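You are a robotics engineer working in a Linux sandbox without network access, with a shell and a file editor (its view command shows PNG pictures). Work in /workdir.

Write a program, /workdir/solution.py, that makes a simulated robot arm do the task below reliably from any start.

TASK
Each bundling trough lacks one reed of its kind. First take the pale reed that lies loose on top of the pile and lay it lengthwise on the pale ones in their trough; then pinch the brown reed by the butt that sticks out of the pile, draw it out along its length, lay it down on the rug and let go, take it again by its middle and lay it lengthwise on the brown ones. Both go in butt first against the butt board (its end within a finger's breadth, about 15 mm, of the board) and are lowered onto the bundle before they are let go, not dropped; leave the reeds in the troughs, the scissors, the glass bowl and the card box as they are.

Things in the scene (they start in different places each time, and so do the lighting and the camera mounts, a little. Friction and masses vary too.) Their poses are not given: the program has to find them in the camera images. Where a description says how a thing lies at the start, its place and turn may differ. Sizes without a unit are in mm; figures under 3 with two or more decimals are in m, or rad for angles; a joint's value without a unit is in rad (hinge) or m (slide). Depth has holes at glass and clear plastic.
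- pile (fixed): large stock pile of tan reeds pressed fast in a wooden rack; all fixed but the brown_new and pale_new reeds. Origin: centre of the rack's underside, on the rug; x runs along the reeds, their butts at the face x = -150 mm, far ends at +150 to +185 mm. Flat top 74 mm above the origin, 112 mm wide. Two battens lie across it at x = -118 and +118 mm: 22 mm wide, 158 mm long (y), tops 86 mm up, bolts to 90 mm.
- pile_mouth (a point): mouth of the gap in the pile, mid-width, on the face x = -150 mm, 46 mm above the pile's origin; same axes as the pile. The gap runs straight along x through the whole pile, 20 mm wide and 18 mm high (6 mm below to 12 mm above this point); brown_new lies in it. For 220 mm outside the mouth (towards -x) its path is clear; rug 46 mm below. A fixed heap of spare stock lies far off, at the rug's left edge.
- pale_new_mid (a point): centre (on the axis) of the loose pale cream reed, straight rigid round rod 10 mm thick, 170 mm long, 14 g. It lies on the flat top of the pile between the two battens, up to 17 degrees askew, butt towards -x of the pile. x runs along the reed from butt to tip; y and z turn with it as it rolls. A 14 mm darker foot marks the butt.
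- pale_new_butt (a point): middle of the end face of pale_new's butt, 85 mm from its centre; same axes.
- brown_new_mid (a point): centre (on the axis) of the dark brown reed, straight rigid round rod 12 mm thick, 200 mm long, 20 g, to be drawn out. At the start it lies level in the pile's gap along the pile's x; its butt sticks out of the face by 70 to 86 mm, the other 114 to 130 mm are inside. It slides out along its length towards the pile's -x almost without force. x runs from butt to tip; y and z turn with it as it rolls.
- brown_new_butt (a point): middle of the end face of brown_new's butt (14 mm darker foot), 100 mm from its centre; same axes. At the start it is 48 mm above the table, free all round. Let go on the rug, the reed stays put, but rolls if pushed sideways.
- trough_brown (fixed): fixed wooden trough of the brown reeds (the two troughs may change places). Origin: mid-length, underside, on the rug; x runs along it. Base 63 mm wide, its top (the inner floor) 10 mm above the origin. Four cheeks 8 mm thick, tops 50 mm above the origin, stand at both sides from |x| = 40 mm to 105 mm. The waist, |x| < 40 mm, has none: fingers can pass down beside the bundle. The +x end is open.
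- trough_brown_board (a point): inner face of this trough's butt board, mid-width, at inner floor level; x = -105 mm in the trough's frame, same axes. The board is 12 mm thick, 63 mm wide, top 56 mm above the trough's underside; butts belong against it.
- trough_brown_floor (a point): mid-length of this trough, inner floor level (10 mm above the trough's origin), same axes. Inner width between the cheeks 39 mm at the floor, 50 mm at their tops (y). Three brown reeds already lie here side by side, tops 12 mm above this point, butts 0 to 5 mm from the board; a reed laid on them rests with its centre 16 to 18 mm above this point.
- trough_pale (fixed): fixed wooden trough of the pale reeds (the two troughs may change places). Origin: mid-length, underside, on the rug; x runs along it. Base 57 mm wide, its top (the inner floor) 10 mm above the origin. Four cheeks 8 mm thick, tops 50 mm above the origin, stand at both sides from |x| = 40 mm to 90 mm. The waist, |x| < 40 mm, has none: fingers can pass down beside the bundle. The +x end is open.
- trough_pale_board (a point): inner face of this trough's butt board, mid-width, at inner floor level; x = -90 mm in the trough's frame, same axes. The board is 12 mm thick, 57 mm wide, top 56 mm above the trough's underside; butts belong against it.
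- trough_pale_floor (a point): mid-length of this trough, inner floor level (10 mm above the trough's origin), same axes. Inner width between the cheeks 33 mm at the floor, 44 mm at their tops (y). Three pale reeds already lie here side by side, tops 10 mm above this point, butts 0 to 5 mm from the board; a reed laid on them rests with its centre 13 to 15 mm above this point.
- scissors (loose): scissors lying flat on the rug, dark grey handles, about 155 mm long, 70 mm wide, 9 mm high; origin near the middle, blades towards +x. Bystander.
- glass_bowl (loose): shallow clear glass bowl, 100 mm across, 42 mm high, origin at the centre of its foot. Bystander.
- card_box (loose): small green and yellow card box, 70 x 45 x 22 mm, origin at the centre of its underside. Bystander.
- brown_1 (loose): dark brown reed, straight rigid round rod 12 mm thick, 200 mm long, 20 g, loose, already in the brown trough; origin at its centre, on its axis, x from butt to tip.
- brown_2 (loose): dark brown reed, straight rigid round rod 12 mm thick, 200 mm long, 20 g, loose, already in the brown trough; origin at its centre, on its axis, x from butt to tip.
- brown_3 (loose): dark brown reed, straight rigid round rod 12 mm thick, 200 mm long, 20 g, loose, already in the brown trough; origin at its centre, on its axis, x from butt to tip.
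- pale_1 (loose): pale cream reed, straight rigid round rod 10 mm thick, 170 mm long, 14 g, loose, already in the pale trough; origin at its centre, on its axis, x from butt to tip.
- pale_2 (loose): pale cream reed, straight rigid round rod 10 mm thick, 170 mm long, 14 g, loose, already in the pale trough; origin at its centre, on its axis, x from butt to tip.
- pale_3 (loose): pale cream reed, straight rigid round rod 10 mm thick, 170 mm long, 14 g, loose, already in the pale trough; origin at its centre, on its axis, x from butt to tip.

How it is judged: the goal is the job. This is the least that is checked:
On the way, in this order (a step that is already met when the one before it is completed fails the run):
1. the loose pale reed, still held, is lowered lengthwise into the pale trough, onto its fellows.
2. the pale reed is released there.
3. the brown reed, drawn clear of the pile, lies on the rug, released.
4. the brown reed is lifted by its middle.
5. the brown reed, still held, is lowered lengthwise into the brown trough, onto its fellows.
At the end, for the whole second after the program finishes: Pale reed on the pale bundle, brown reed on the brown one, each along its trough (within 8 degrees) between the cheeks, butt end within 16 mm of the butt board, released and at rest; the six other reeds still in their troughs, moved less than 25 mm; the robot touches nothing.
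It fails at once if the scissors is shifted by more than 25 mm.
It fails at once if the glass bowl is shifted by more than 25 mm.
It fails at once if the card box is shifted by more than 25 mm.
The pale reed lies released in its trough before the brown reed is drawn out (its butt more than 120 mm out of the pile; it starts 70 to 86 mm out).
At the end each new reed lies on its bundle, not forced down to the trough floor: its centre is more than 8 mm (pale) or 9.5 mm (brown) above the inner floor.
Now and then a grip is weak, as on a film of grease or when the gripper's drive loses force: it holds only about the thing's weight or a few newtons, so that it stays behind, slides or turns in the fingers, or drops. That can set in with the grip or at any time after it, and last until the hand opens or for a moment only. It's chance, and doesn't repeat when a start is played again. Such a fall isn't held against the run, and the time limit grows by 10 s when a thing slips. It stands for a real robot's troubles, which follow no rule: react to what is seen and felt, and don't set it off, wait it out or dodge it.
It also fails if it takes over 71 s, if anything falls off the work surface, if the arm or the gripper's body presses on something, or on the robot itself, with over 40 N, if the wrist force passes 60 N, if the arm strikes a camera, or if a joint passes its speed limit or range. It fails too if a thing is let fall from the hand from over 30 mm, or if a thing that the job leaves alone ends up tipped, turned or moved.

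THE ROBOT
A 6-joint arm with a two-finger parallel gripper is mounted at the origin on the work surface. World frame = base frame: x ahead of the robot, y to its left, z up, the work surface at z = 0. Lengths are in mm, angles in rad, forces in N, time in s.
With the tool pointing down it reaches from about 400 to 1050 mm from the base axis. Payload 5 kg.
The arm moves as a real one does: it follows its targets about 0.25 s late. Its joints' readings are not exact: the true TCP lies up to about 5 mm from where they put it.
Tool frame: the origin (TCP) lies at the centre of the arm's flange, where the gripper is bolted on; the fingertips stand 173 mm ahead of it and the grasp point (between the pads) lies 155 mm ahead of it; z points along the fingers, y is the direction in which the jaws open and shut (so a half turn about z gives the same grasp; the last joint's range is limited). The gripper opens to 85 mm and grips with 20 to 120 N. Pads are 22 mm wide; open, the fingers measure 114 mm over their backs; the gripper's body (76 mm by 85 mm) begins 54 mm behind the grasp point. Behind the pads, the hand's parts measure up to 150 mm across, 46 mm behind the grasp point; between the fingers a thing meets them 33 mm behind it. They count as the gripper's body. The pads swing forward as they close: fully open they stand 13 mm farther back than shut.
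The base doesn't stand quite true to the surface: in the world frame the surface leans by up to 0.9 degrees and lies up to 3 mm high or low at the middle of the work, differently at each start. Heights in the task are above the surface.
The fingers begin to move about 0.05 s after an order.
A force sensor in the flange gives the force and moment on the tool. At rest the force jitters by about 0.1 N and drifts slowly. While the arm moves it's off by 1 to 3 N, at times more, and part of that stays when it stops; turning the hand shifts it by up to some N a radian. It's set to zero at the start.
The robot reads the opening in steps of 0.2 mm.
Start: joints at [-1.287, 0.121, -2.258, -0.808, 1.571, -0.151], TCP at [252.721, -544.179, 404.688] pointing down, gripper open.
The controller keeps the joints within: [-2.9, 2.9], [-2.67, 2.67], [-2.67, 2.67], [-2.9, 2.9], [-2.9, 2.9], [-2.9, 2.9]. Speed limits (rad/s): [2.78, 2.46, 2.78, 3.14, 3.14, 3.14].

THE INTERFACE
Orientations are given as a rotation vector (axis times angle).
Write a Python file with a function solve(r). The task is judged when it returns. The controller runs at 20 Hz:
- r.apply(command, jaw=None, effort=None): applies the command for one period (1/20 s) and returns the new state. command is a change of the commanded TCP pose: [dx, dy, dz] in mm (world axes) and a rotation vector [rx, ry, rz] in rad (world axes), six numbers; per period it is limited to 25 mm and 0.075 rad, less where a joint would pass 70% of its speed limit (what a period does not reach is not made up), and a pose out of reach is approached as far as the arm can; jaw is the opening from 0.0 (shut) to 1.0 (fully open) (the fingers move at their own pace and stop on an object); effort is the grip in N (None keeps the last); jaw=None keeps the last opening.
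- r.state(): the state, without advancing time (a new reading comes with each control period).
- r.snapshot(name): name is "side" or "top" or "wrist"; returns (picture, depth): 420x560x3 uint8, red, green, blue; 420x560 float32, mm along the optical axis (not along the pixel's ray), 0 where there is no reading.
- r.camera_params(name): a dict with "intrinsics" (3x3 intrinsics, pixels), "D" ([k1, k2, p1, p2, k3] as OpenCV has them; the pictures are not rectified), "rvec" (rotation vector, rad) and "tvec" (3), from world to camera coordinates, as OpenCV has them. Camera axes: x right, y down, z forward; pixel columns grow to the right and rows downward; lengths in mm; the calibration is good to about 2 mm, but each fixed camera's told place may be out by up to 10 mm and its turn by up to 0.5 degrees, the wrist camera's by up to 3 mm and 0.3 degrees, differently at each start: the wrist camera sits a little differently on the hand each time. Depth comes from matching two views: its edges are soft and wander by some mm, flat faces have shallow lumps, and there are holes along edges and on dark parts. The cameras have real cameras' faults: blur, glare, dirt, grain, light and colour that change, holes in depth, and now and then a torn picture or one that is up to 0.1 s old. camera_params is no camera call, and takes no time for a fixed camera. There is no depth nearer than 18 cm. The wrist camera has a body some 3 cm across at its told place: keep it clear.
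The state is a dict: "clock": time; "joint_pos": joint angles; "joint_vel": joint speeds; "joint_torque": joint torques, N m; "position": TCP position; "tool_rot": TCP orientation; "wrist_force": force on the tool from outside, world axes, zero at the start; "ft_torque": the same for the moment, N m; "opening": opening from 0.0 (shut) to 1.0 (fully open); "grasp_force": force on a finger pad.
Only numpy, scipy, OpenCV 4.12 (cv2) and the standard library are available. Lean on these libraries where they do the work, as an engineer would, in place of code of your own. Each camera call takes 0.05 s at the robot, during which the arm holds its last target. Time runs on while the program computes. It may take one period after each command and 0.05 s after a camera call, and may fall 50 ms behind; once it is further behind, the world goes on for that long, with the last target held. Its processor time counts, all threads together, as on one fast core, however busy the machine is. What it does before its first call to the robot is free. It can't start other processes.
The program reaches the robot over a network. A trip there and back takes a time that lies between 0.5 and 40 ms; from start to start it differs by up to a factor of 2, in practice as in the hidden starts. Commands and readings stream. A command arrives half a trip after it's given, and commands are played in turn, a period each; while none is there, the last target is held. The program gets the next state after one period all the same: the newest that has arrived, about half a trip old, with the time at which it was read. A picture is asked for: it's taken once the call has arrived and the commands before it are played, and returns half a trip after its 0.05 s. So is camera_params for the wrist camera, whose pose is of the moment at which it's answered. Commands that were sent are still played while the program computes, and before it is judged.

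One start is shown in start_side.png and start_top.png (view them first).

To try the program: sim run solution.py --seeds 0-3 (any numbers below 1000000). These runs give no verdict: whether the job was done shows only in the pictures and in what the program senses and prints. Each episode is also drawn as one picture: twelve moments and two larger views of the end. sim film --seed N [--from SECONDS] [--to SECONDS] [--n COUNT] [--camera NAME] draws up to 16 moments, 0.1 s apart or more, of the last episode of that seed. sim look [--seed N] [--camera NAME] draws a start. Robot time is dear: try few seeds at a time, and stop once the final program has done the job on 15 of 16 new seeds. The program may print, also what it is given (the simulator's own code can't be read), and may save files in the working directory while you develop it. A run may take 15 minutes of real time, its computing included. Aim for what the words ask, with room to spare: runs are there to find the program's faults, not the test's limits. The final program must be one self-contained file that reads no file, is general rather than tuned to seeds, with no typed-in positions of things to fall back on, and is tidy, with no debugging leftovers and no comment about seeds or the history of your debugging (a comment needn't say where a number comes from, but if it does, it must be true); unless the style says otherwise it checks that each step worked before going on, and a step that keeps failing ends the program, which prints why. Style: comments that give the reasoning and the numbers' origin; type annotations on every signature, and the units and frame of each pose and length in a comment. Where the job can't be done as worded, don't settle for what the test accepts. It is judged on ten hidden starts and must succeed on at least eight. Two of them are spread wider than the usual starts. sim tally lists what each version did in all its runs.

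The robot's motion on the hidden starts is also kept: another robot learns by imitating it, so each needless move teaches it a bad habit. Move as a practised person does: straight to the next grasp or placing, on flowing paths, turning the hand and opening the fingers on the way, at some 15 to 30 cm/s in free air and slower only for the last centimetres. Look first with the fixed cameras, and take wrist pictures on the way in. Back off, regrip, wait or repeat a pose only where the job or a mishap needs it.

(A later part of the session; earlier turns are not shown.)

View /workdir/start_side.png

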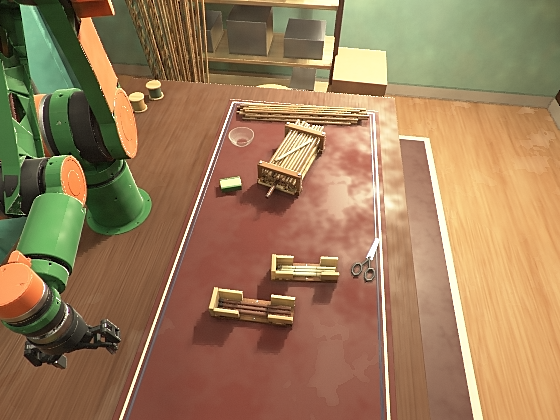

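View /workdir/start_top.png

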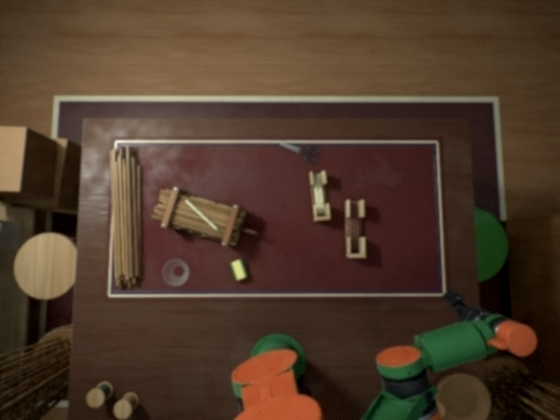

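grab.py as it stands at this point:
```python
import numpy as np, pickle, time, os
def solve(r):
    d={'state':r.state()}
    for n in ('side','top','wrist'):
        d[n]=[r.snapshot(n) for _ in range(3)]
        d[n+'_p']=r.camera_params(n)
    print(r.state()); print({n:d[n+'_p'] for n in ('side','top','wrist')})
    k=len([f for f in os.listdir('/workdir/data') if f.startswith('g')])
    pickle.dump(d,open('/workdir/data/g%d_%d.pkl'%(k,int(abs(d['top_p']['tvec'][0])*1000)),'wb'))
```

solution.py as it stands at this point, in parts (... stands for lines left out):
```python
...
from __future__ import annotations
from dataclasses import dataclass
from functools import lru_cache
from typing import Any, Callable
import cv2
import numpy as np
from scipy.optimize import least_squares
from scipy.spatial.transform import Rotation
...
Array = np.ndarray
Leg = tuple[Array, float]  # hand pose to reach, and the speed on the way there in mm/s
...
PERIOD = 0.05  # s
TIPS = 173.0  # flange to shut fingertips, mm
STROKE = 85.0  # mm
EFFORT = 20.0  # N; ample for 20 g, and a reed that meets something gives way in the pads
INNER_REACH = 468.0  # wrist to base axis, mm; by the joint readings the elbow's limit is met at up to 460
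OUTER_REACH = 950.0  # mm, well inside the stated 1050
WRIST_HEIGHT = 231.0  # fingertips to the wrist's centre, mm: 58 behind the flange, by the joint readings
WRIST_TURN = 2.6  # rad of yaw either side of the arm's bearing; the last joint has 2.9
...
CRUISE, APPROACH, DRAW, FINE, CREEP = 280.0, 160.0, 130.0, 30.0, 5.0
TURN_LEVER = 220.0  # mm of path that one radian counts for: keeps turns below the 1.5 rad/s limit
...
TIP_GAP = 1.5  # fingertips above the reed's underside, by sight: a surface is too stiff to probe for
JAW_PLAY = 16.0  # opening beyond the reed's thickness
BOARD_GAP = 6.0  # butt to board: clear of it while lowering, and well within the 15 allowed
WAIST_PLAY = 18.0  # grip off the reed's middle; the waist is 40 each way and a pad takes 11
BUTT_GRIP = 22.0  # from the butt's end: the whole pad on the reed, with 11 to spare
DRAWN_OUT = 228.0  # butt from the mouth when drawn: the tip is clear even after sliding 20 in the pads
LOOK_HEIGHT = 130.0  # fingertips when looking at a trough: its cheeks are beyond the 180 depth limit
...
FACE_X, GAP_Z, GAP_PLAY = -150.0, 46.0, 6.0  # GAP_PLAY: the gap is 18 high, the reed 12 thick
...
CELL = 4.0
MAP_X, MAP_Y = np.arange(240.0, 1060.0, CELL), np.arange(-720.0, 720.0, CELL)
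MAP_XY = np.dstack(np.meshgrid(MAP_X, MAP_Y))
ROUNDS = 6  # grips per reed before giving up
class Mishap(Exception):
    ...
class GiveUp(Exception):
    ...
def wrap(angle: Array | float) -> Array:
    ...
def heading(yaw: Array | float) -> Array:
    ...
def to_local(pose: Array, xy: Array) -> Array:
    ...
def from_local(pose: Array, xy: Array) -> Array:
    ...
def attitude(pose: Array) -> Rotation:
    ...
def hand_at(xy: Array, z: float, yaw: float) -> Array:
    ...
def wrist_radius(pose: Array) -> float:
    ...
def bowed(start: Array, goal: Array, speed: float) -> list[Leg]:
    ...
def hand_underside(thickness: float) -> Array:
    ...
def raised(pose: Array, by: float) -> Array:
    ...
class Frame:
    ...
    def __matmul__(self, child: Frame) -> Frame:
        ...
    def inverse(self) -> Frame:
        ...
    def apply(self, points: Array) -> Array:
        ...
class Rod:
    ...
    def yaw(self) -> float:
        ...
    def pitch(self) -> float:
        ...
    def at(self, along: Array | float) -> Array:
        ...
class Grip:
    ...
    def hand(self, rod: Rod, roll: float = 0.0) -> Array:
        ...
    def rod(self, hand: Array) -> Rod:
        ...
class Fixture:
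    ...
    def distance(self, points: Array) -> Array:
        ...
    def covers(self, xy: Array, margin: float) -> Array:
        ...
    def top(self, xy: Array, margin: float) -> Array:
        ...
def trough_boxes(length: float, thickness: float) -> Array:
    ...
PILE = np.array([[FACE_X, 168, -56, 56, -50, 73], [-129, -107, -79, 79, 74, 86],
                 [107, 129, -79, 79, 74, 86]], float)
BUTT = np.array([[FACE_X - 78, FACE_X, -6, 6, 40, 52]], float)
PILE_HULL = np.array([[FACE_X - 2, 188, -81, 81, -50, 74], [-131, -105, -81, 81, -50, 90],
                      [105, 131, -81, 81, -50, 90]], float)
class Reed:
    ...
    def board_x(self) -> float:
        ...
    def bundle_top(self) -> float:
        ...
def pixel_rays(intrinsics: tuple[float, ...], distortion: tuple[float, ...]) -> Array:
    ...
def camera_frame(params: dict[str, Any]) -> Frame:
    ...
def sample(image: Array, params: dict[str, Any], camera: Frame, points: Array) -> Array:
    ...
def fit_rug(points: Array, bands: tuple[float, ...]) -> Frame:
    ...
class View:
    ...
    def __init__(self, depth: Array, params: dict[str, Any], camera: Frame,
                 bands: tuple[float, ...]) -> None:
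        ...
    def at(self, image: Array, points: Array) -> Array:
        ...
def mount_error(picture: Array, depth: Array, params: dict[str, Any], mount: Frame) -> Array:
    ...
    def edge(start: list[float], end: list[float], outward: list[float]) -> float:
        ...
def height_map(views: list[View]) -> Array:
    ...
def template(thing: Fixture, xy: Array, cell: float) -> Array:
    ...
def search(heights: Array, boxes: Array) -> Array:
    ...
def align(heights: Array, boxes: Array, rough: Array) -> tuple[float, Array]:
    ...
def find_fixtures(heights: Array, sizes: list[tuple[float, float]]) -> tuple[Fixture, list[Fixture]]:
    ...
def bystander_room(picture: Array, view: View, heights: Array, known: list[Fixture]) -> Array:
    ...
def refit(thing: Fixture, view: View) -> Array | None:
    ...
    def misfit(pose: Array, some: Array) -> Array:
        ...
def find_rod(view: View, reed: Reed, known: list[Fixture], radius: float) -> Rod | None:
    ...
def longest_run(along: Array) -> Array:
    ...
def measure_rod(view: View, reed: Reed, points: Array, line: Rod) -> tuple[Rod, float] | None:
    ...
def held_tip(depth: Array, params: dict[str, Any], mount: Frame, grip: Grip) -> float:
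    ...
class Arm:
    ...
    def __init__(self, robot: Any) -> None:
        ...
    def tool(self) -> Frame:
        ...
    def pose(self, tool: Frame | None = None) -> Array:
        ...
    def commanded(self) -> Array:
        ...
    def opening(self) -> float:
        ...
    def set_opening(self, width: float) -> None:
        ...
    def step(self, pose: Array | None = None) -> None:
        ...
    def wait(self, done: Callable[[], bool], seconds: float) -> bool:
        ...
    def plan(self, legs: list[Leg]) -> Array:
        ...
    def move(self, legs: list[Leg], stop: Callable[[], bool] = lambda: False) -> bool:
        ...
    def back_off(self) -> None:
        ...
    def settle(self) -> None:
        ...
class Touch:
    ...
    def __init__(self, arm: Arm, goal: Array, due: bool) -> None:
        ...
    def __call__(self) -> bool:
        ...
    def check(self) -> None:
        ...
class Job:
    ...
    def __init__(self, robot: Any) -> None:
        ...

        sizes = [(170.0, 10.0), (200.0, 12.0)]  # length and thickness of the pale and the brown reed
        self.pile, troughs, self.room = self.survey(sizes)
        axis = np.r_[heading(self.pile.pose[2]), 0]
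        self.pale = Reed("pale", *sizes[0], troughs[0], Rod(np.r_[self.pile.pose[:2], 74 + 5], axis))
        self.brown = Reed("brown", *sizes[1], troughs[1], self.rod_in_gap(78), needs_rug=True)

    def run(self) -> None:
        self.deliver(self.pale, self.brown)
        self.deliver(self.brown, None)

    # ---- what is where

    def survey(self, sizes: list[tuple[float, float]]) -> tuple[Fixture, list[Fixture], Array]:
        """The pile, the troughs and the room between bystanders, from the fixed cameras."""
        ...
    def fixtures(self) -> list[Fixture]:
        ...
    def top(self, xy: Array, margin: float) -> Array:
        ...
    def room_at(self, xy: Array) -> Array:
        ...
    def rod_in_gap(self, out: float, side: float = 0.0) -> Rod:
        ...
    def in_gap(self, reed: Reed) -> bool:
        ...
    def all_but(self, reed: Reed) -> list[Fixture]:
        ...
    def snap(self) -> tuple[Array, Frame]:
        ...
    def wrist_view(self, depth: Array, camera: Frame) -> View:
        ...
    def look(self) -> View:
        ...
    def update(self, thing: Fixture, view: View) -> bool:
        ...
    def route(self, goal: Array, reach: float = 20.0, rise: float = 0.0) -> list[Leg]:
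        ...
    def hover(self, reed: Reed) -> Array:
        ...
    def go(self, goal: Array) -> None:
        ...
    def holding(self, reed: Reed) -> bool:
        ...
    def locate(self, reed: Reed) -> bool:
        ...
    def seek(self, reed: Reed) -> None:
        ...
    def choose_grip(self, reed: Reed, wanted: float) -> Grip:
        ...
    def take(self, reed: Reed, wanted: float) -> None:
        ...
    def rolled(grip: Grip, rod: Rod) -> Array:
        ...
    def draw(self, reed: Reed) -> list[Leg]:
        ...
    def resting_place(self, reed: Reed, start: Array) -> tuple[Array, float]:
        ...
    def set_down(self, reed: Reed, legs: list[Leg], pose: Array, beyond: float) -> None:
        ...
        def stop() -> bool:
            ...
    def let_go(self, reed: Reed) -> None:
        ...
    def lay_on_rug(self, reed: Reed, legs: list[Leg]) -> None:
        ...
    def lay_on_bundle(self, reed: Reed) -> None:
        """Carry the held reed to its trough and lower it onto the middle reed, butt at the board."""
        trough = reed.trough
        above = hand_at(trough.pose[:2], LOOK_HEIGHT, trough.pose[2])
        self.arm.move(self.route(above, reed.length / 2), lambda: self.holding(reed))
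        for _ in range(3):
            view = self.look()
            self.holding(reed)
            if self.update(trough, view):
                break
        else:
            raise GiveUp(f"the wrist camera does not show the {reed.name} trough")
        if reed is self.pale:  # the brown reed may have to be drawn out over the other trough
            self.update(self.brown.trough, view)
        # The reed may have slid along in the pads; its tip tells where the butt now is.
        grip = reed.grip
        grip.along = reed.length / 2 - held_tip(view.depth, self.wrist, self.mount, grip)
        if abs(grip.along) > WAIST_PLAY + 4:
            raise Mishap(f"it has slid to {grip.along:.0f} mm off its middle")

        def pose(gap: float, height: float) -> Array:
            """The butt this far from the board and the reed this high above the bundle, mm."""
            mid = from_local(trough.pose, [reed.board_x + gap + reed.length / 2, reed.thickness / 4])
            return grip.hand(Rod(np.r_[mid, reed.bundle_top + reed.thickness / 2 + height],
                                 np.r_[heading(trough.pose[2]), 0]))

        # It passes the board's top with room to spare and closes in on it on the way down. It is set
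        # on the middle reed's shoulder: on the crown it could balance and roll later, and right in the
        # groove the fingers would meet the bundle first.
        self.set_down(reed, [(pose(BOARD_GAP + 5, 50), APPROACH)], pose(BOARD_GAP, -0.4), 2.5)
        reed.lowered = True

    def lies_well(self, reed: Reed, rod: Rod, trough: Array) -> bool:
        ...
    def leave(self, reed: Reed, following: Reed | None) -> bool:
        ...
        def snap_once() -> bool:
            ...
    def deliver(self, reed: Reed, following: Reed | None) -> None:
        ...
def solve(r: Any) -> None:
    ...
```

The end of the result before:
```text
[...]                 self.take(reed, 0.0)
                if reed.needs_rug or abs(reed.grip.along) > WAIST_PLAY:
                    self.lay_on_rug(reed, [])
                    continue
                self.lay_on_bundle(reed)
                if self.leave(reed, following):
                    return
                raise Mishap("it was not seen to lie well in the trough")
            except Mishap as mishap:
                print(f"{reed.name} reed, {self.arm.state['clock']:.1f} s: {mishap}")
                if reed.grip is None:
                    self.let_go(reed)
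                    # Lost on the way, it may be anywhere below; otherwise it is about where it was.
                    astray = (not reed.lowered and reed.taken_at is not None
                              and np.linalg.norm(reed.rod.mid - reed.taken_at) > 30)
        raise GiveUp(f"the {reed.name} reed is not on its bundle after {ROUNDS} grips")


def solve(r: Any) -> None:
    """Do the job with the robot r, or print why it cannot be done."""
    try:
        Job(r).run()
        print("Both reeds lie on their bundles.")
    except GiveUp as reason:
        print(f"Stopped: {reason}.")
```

```bash
cd /workdir; sed -i "s/13625:\[.*rug and out>190'\]/13625:['pale and d<15 and z<62','not pale and not rug and d<15 and z<50']/" inj.py; cat solution.py rec.py inj.py > dev.py; sim run dev.py --seeds 3 | grep -v drawn; cat solution.py rec.py > dev.py; sim run dev.py --seeds 40-45 | grep -v -e drawn -e printed -e __init -e 'locate True'
```

```text
seed 3: ran (43.08 s, 0.57 s of it while the program computed)
  peaks (forces smoothed over 0.04 s; joint_speed as a share of its limit): {'wrist_N': 20.93, 'joint_speed': 0.39}
  printed:
      0.5 __init__ [ 0.  -0.6  1. ]
      4.3 locate True pale [601.7 175.8  79.2] yaw 70.2 pitch -0.0
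      6.2 take along 0 depth 2.9 [601.9 175.9  76.2  70.2   0.   -0. ] Fz 3.9
     10.1 INJECT pale and d<15 and z<62 [ 544.7 -322.    55.8]
    pale reed, 10.4 s: injected slip
     11.7 seek None pale [ 539.8 -310.6   24.6] yaw -4.7 pitch -0.0
     14.0 take along 0 depth 3.0 [ 540.  -310.7   21.6   -4.7    0.    -0. ] Fz -0.3
     17.6 set_down along -3.0 [ 539.  -321.    21.6   -4.7    0.     0. ] dz -0.6 maxFz 13.9
     19.8 lies_well True ends [  3.5   4.8 173.5   4.9] above floor 13.5
     20.3 locate True brown [542.2  48.2  45.9] yaw 69.7 pitch -0.2
     22.2 take along -78 depth 4.0 [515.3 -24.8  42.   69.8   0.   -0. ] Fz -0.6
     26.3 set_down along -78.0 [ 482.8 -228.5    2.    24.8    0.     0. ] dz -1.0 maxFz 5.2
     27.7 locate True brown [ 554.8 -195.7    6. ] yaw 24.6 pitch 0.0
     29.6 take along 0 depth 4.0 [ 555.  -195.7    2.1   24.6    0.1   -0. ] Fz 3.2
     32.5 INJECT not pale and not rug and d<15 and z<50 [ 518.9 -113.3   48.9]
    brown reed, 32.7 s: injected slip
     34.1 seek None brown [ 511.  -111.1   24.8] yaw 10.4 pitch 0.2
     36.4 take along 0 depth 0.9 [ 511.8 -111.3   23.9   10.4    0.3   -0.1] Fz 23.8
     40.4 set_down along -6.5 [ 513.  -115.4   26.7   10.4    0.     0. ] dz -2.1 maxFz 0.4
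     41.8 lies_well True ends [  3.4   7.7 203.4   8. ] above floor 16.1
    Both reeds lie on their bundles.
    saved 13625 wrist pics 11 min q3 -2.629 weak at []
1 run
seed 40: ran (31.42 s, 0.47 s of it while the program computed)
  peaks (forces smoothed over 0.04 s; joint_speed as a share of its limit): {'wrist_N': 13.08, 'joint_speed': 0.3}
      6.8 take along 0 depth 2.8 [599.5 259.6  76.1  85.7  -0.2  -0. ] Fz 4.0
     11.9 set_down along -1.0 [ 528.4 -216.2   21.8   -7.8    0.     0. ] dz -0.5 maxFz 14.4
     14.6 lies_well True ends [  5.9   5.  175.9   5.4] above floor 12.3
     17.0 take along -78 depth 3.8 [635.2  58.9  42.2  99.5   0.1  -0. ] Fz 0.2
     20.3 set_down along -78.0 [660.5 -92.5   2.2  99.5   0.    0. ] dz -0.9 maxFz 3.0
     23.8 take along 0 depth 3.8 [647.7 -16.2   2.2  99.5   0.1  -0. ] Fz 3.8
     28.8 set_down along -1.0 [ 493.8 -341.5   23.8   -4.1    0.     0. ] dz 0.3 maxFz 12.3
     30.1 lies_well True ends [  6.5   6.6 206.5   6.1] above floor 15.7
    Both reeds lie on their bundles.
    saved 789 wrist pics 7 min q3 -2.600 weak at [19.6]
seed 41: ran (31.13 s, 0.34 s of it while the program computed)
  peaks (forces smoothed over 0.04 s; joint_speed as a share of its limit): {'wrist_N': 14.42, 'joint_speed': 0.33}
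      6.6 take along 0 depth 3.1 [543.  251.5  75.9 124.3  -0.1  -0. ] Fz 3.6
     11.7 set_down along -1.5 [ 594.  -184.9   21.5   -8.     0.     0. ] dz -0.6 maxFz 11.5
     14.6 lies_well True ends [  3.5   5.8 173.5   6.1] above floor 12.7
     16.8 take along -78 depth 4.0 [619.2  69.2  42.  112.    0.   -0. ] Fz 1.2
     20.0 set_down along -78.0 [676.8 -74.2   2.  112.    0.    0. ] dz -1.1 maxFz 3.4
     23.3 take along 0 depth 4.0 [647.8  -1.4   2.  112.   -0.   -0. ] Fz 3.5
     28.4 set_down along -2.0 [ 420.5 -365.    23.6   10.7    0.     0. ] dz 0.2 maxFz 15.5
     29.8 lies_well True ends [  3.7   5.8 203.7   6.4] above floor 15.9
    Both reeds lie on their bundles.
    saved 12128 wrist pics 7 min q3 -2.618 weak at []
seed 42: ran (31.13 s, 0.39 s of it while the program computed)
  peaks (forces smoothed over 0.04 s; joint_speed as a share of its limit): {'wrist_N': 16.84, 'joint_speed': 0.32}
      6.7 take along 0 depth 3.1 [589.7 270.7  75.6  94.1   0.1  -0. ] Fz 3.0
     12.3 set_down along -0.5 [ 413.6 -354.6   21.5    3.4    0.     0. ] dz -0.6 maxFz 17.5
     15.2 lies_well True ends [  6.4   5.7 176.4   5.5] above floor 13.3
     17.5 take along -78 depth 4.0 [549.1  70.9  42.   80.    0.   -0. ] Fz 0.2
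     20.3 set_down along -78.0 [523.9 -71.    2.   80.    0.    0. ] dz -0.5 maxFz 11.9
     23.7 take along 0 depth 4.0 [537.5   4.5   2.   80.1  -0.   -0. ] Fz 3.7
     28.4 set_down along -1.0 [ 528.  -160.4   23.6   -6.2    0.     0. ] dz -0.4 maxFz 17.1
     29.8 lies_well True ends [  6.    6.  206.    6.3] above floor 16.0
    Both reeds lie on their bundles.
    saved 48799 wrist pics 7 min q3 -2.614 weak at []
seed 43: ran (31.16 s, 0.42 s of it while the program computed)
  peaks (forces smoothed over 0.04 s; joint_speed as a share of its limit): {'wrist_N': 13.59, 'joint_speed': 0.35}
      6.6 take along 0 depth 3.1 [566.8 255.6  75.9 126.1  -0.   -0. ] Fz 4.0
     12.1 set_down along -0.5 [ 511.6 -361.3   21.5    1.     0.     0. ] dz -0.3 maxFz 14.3
     14.9 lies_well True ends [  7.2   5.6 177.2   6.1] above floor 13.4
     17.1 take along -78 depth 4.0 [646.2  67.5  42.  112.8   0.   -0. ] Fz 0.5
     20.1 set_down along -78.0 [704.4 -71.    2.  112.8   0.    0. ] dz -0.4 maxFz 7.5
     23.4 take along 0 depth 4.0 [673.6   2.1   2.  112.9   0.   -0. ] Fz 3.1
     28.4 set_down along -1.5 [ 544.3 -148.8   23.6  -12.2    0.     0. ] dz 0.3 maxFz 10.6
     29.8 lies_well True ends [  4.5   7.3 204.5   7.1] above floor 15.5
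    Both reeds lie on their bundles.
    saved 23174 wrist pics 7 min q3 -2.617 weak at []
seed 44: ran (31.68 s, 0.23 s of it while the program computed)
  peaks (forces smoothed over 0.04 s; joint_speed as a share of its limit): {'wrist_N': 11.95, 'joint_speed': 0.29}
      6.7 take along 0 depth 2.9 [600.2 339.5  76.3  91.6   0.1  -0. ] Fz 3.0
     12.1 set_down along -0.5 [ 464.4 -266.2   21.7   -6.5    0.     0. ] dz -0.1 maxFz 14.4
     14.8 lies_well True ends [  4.4   5.1 174.4   5.9] above floor 13.0
     17.1 take along -78 depth 4.0 [618.7 125.6  42.   94.5   0.   -0. ] Fz 0.9
     20.8 set_down along -78.0 [636.  -98.5   2.   94.4   0.    0. ] dz -1.2 maxFz 0.8
     24.2 take along 0 depth 4.0 [629.4 -20.9   2.1  94.7  -0.1  -0. ] Fz 3.4
     29.0 set_down along -1.5 [ 578.5 -391.7   23.6  -11.     0.     0. ] dz 0.3 maxFz 9.5
     30.4 lies_well True ends [  5.5   7.2 205.5   6.4] above floor 15.2
    Both reeds lie on their bundles.
    saved 313 wrist pics 7 min q3 -2.631 weak at []
seed 45: ran (30.27 s, 0.27 s of it while the program computed)
  peaks (forces smoothed over 0.04 s; joint_speed as a share of its limit): {'wrist_N': 12.43, 'joint_speed': 0.32}
      6.5 take along 0 depth 3.1 [609.2 274.4  75.5  91.5   0.   -0. ] Fz 4.5
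     11.8 set_down along 0.5 [ 499.3 -284.8   21.5  -10.5    0.     0. ] dz -0.3 maxFz 12.9
     14.2 lies_well True ends [  5.4   0.4 175.4  -0.7] above floor 14.9
     16.6 take along -78 depth 4.0 [577.2  72.2  42.   80.2   0.   -0. ] Fz 0.5
     19.6 set_down along -78.0 [551.5 -75.1   2.   80.2   0.    0. ] dz -0.7 maxFz 8.5
     22.9 take along 0 depth 4.0 [564.8   2.4   2.   80.2   0.   -0. ] Fz 3.6
     27.5 set_down along 0.0 [ 593.8 -187.7   23.6   -1.1    0.     0. ] dz 0.0 maxFz 13.8
     28.9 lies_well True ends [  4.7   6.7 204.7   7. ] above floor 15.3
    Both reeds lie on their bundles.
    saved 10653 wrist pics 7 min q3 -2.615 weak at []
6 run
```

```bash
cd /workdir; python3 - <<'E'
exec(open('ed.py').read())
rep("reed.thickness / 4])","reed.thickness / 3])")
rep("pose(BOARD_GAP, -0.4), 2.5)","pose(BOARD_GAP, -0.6), 2.5)")
rep("lower it onto the middle reed, butt at the board","lower it onto the bundle, butt at the board")
rep('''    def run(self) -> None:
''','''    def run(self) -> None:
        """The pale reed must lie in its trough before the brown one is drawn."""
''')
save()
E
sim run solution.py --seeds 1000-1015 | grep -v printed:
```

```text
seed 1000: ran (31.82 s, 0.25 s of it while the program computed)
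  peaks (forces smoothed over 0.04 s; joint_speed as a share of its limit): {'wrist_N': 20.3, 'joint_speed': 0.32}
    Both reeds lie on their bundles.
seed 1001: ran (1.84 s, 0.23 s of it while the program computed)
  peaks (forces smoothed over 0.04 s; joint_speed as a share of its limit): {'wrist_N': 0.03, 'joint_speed': 0.0}
    Stopped: the reed points where the wrist cannot turn.
seed 1002: ran (32.17 s, 0.13 s of it while the program computed)
  peaks (forces smoothed over 0.04 s; joint_speed as a share of its limit): {'wrist_N': 12.25, 'joint_speed': 0.29}
    Both reeds lie on their bundles.
seed 1003: ran (30.98 s, 0.36 s of it while the program computed)
  peaks (forces smoothed over 0.04 s; joint_speed as a share of its limit): {'wrist_N': 10.03, 'joint_speed': 0.29}
    Both reeds lie on their bundles.
seed 1004: ran (32.8 s, 0.23 s of it while the program computed)
  peaks (forces smoothed over 0.04 s; joint_speed as a share of its limit): {'wrist_N': 14.81, 'joint_speed': 0.22}
    Both reeds lie on their bundles.
seed 1005: ran (31.27 s, 0.34 s of it while the program computed)
  peaks (forces smoothed over 0.04 s; joint_speed as a share of its limit): {'wrist_N': 13.1, 'joint_speed': 0.26}
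    Both reeds lie on their bundles.
seed 1006: ran (30.41 s, 0.29 s of it while the program computed)
  peaks (forces smoothed over 0.04 s; joint_speed as a share of its limit): {'wrist_N': 11.64, 'joint_speed': 0.24}
    Both reeds lie on their bundles.
seed 1007: ran (32.61 s, 0.31 s of it while the program computed)
  peaks (forces smoothed over 0.04 s; joint_speed as a share of its limit): {'wrist_N': 12.59, 'joint_speed': 0.26}
    Both reeds lie on their bundles.
seed 1008: ran (1.87 s, 0.22 s of it while the program computed)
  peaks (forces smoothed over 0.04 s; joint_speed as a share of its limit): {'wrist_N': 0.03, 'joint_speed': 0.0}
    Stopped: the reed points where the wrist cannot turn.
seed 1009: ran (30.37 s, 0.34 s of it while the program computed)
  peaks (forces smoothed over 0.04 s; joint_speed as a share of its limit): {'wrist_N': 13.26, 'joint_speed': 0.31}
    Both reeds lie on their bundles.
seed 1010: ran (30.17 s, 0.35 s of it while the program computed)
  peaks (forces smoothed over 0.04 s; joint_speed as a share of its limit): {'wrist_N': 10.83, 'joint_speed': 0.32}
    Both reeds lie on their bundles.
seed 1011: ran (30.11 s, 0.27 s of it while the program computed)
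  peaks (forces smoothed over 0.04 s; joint_speed as a share of its limit): {'wrist_N': 12.11, 'joint_speed': 0.29}
    Both reeds lie on their bundles.
seed 1012: ran (30.46 s, 0.32 s of it while the program computed)
  peaks (forces smoothed over 0.04 s; joint_speed as a share of its limit): {'wrist_N': 9.38, 'joint_speed': 0.32}
    Both reeds lie on their bundles.
seed 1013: ran (31.77 s, 0.26 s of it while the program computed)
  peaks (forces smoothed over 0.04 s; joint_speed as a share of its limit): {'wrist_N': 14.6, 'joint_speed': 0.4}
    Both reeds lie on their bundles.
seed 1014: ran (30.49 s, 0.23 s of it while the program computed)
  peaks (forces smoothed over 0.04 s; joint_speed as a share of its limit): {'wrist_N': 14.83, 'joint_speed': 0.29}
    Both reeds lie on their bundles.
seed 1015: ran (31.57 s, 0.31 s of it while the program computed)
  peaks (forces smoothed over 0.04 s; joint_speed as a share of its limit): {'wrist_N': 13.43, 'joint_speed': 0.37}
    Both reeds lie on their bundles.
seed 1000 drawn, picture: /workdir/pics/film_48_1000.png
seed 1002 drawn, picture: /workdir/pics/film_48_1002.png
seed 1003 drawn, picture: /workdir/pics/film_48_1003.png
seed 1004 drawn, picture: /workdir/pics/film_48_1004.png
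seed 1005 drawn, picture: /workdir/pics/film_48_1005.png
seed 1006 drawn, picture: /workdir/pics/film_48_1006.png
seed 1007 drawn, picture: /workdir/pics/film_48_1007.png
seed 1009 drawn, picture: /workdir/pics/film_48_1009.png
seed 1010 drawn, picture: /workdir/pics/film_48_1010.png
seed 1011 drawn, picture: /workdir/pics/film_48_1011.png
seed 1012 drawn, picture: /workdir/pics/film_48_1012.png
seed 1013 drawn, picture: /workdir/pics/film_48_1013.png
seed 1014 drawn, picture: /workdir/pics/film_48_1014.png
seed 1015 drawn, picture: /workdir/pics/film_48_1015.png
16 run
```

```bash
cd /workdir; sim run grab.py --seeds 1001,1008 >/dev/null; ls -t data | head -2; cat > t7.py <<'E'
import pickle,glob,solution as S
from solution import *
np.set_printoptions(precision=2,suppress=True,linewidth=200)
o=[]
for f in sorted(glob.glob('data/g*.pkl')):
    d=pickle.load(open(f,'rb'))
    for k in range(3):
        vs=[View(d[n][k][1],d[n+'_p'],camera_frame(d[n+'_p']),(15,8,5,4)) for n in('top','side')]; H=height_map(vs)
        r=search(H,PILE); print(f,k,r,align(H,np.vstack([PILE,BUTT]),r),[t.pose for t in find_fixtures(H,[(170.,10.),(200.,12.)])[1]])
    if f[6] in '67': o.append(np.hstack([cv2.resize(cv2.applyColorMap(np.clip((H+10)*2.4,0,255).astype(np.uint8),cv2.COLORMAP_TURBO).transpose(1,0,2)[::-1,::-1],(738,420)),d['top'][0][0][...,::-1],d['side'][0][0][...,::-1]]))
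cv2.imwrite('pics/a.png',np.vstack(o))
E
python3 t7.py | tail -6
```

View /workdir/pics/a.png

```text
g7_48592.pkl
g6_41090.pkl
data/g6_41090.pkl 0 [514.   362.     2.09] (0.9317937361885149, array([512.08, 364.38,   2.04])) [array([ 507.52, -374.94,    0.13]), array([ 545.66, -266.31,    0.16])]
data/g6_41090.pkl 1 [514.   362.     2.09] (0.932627717009082, array([512.  , 365.49,   2.04])) [array([ 508.82, -374.67,    0.14]), array([ 545.4 , -266.52,    0.16])]
data/g6_41090.pkl 2 [514.   362.     2.09] (0.9324476784359549, array([512.73, 364.77,   2.03])) [array([ 507.78, -374.26,    0.14]), array([ 544.67, -266.28,    0.15])]
data/g7_48592.pkl 0 [618.   210.     2.09] (0.9405643918102178, array([615.66, 215.11,   2.03])) [array([ 543.65, -457.47,   -0.12]), array([ 579.65, -354.3 ,   -0.12])]
data/g7_48592.pkl 1 [618.   218.     2.09] (0.9412378217853793, array([615.59, 215.75,   2.03])) [array([ 543.73, -457.99,   -0.12]), array([ 579.92, -353.38,   -0.13])]
data/g7_48592.pkl 2 [618.   210.     2.09] (0.9389881106743002, array([615.93, 215.59,   2.02])) [array([ 543.17, -457.98,   -0.12]), array([ 579.  , -353.91,   -0.12])]
```

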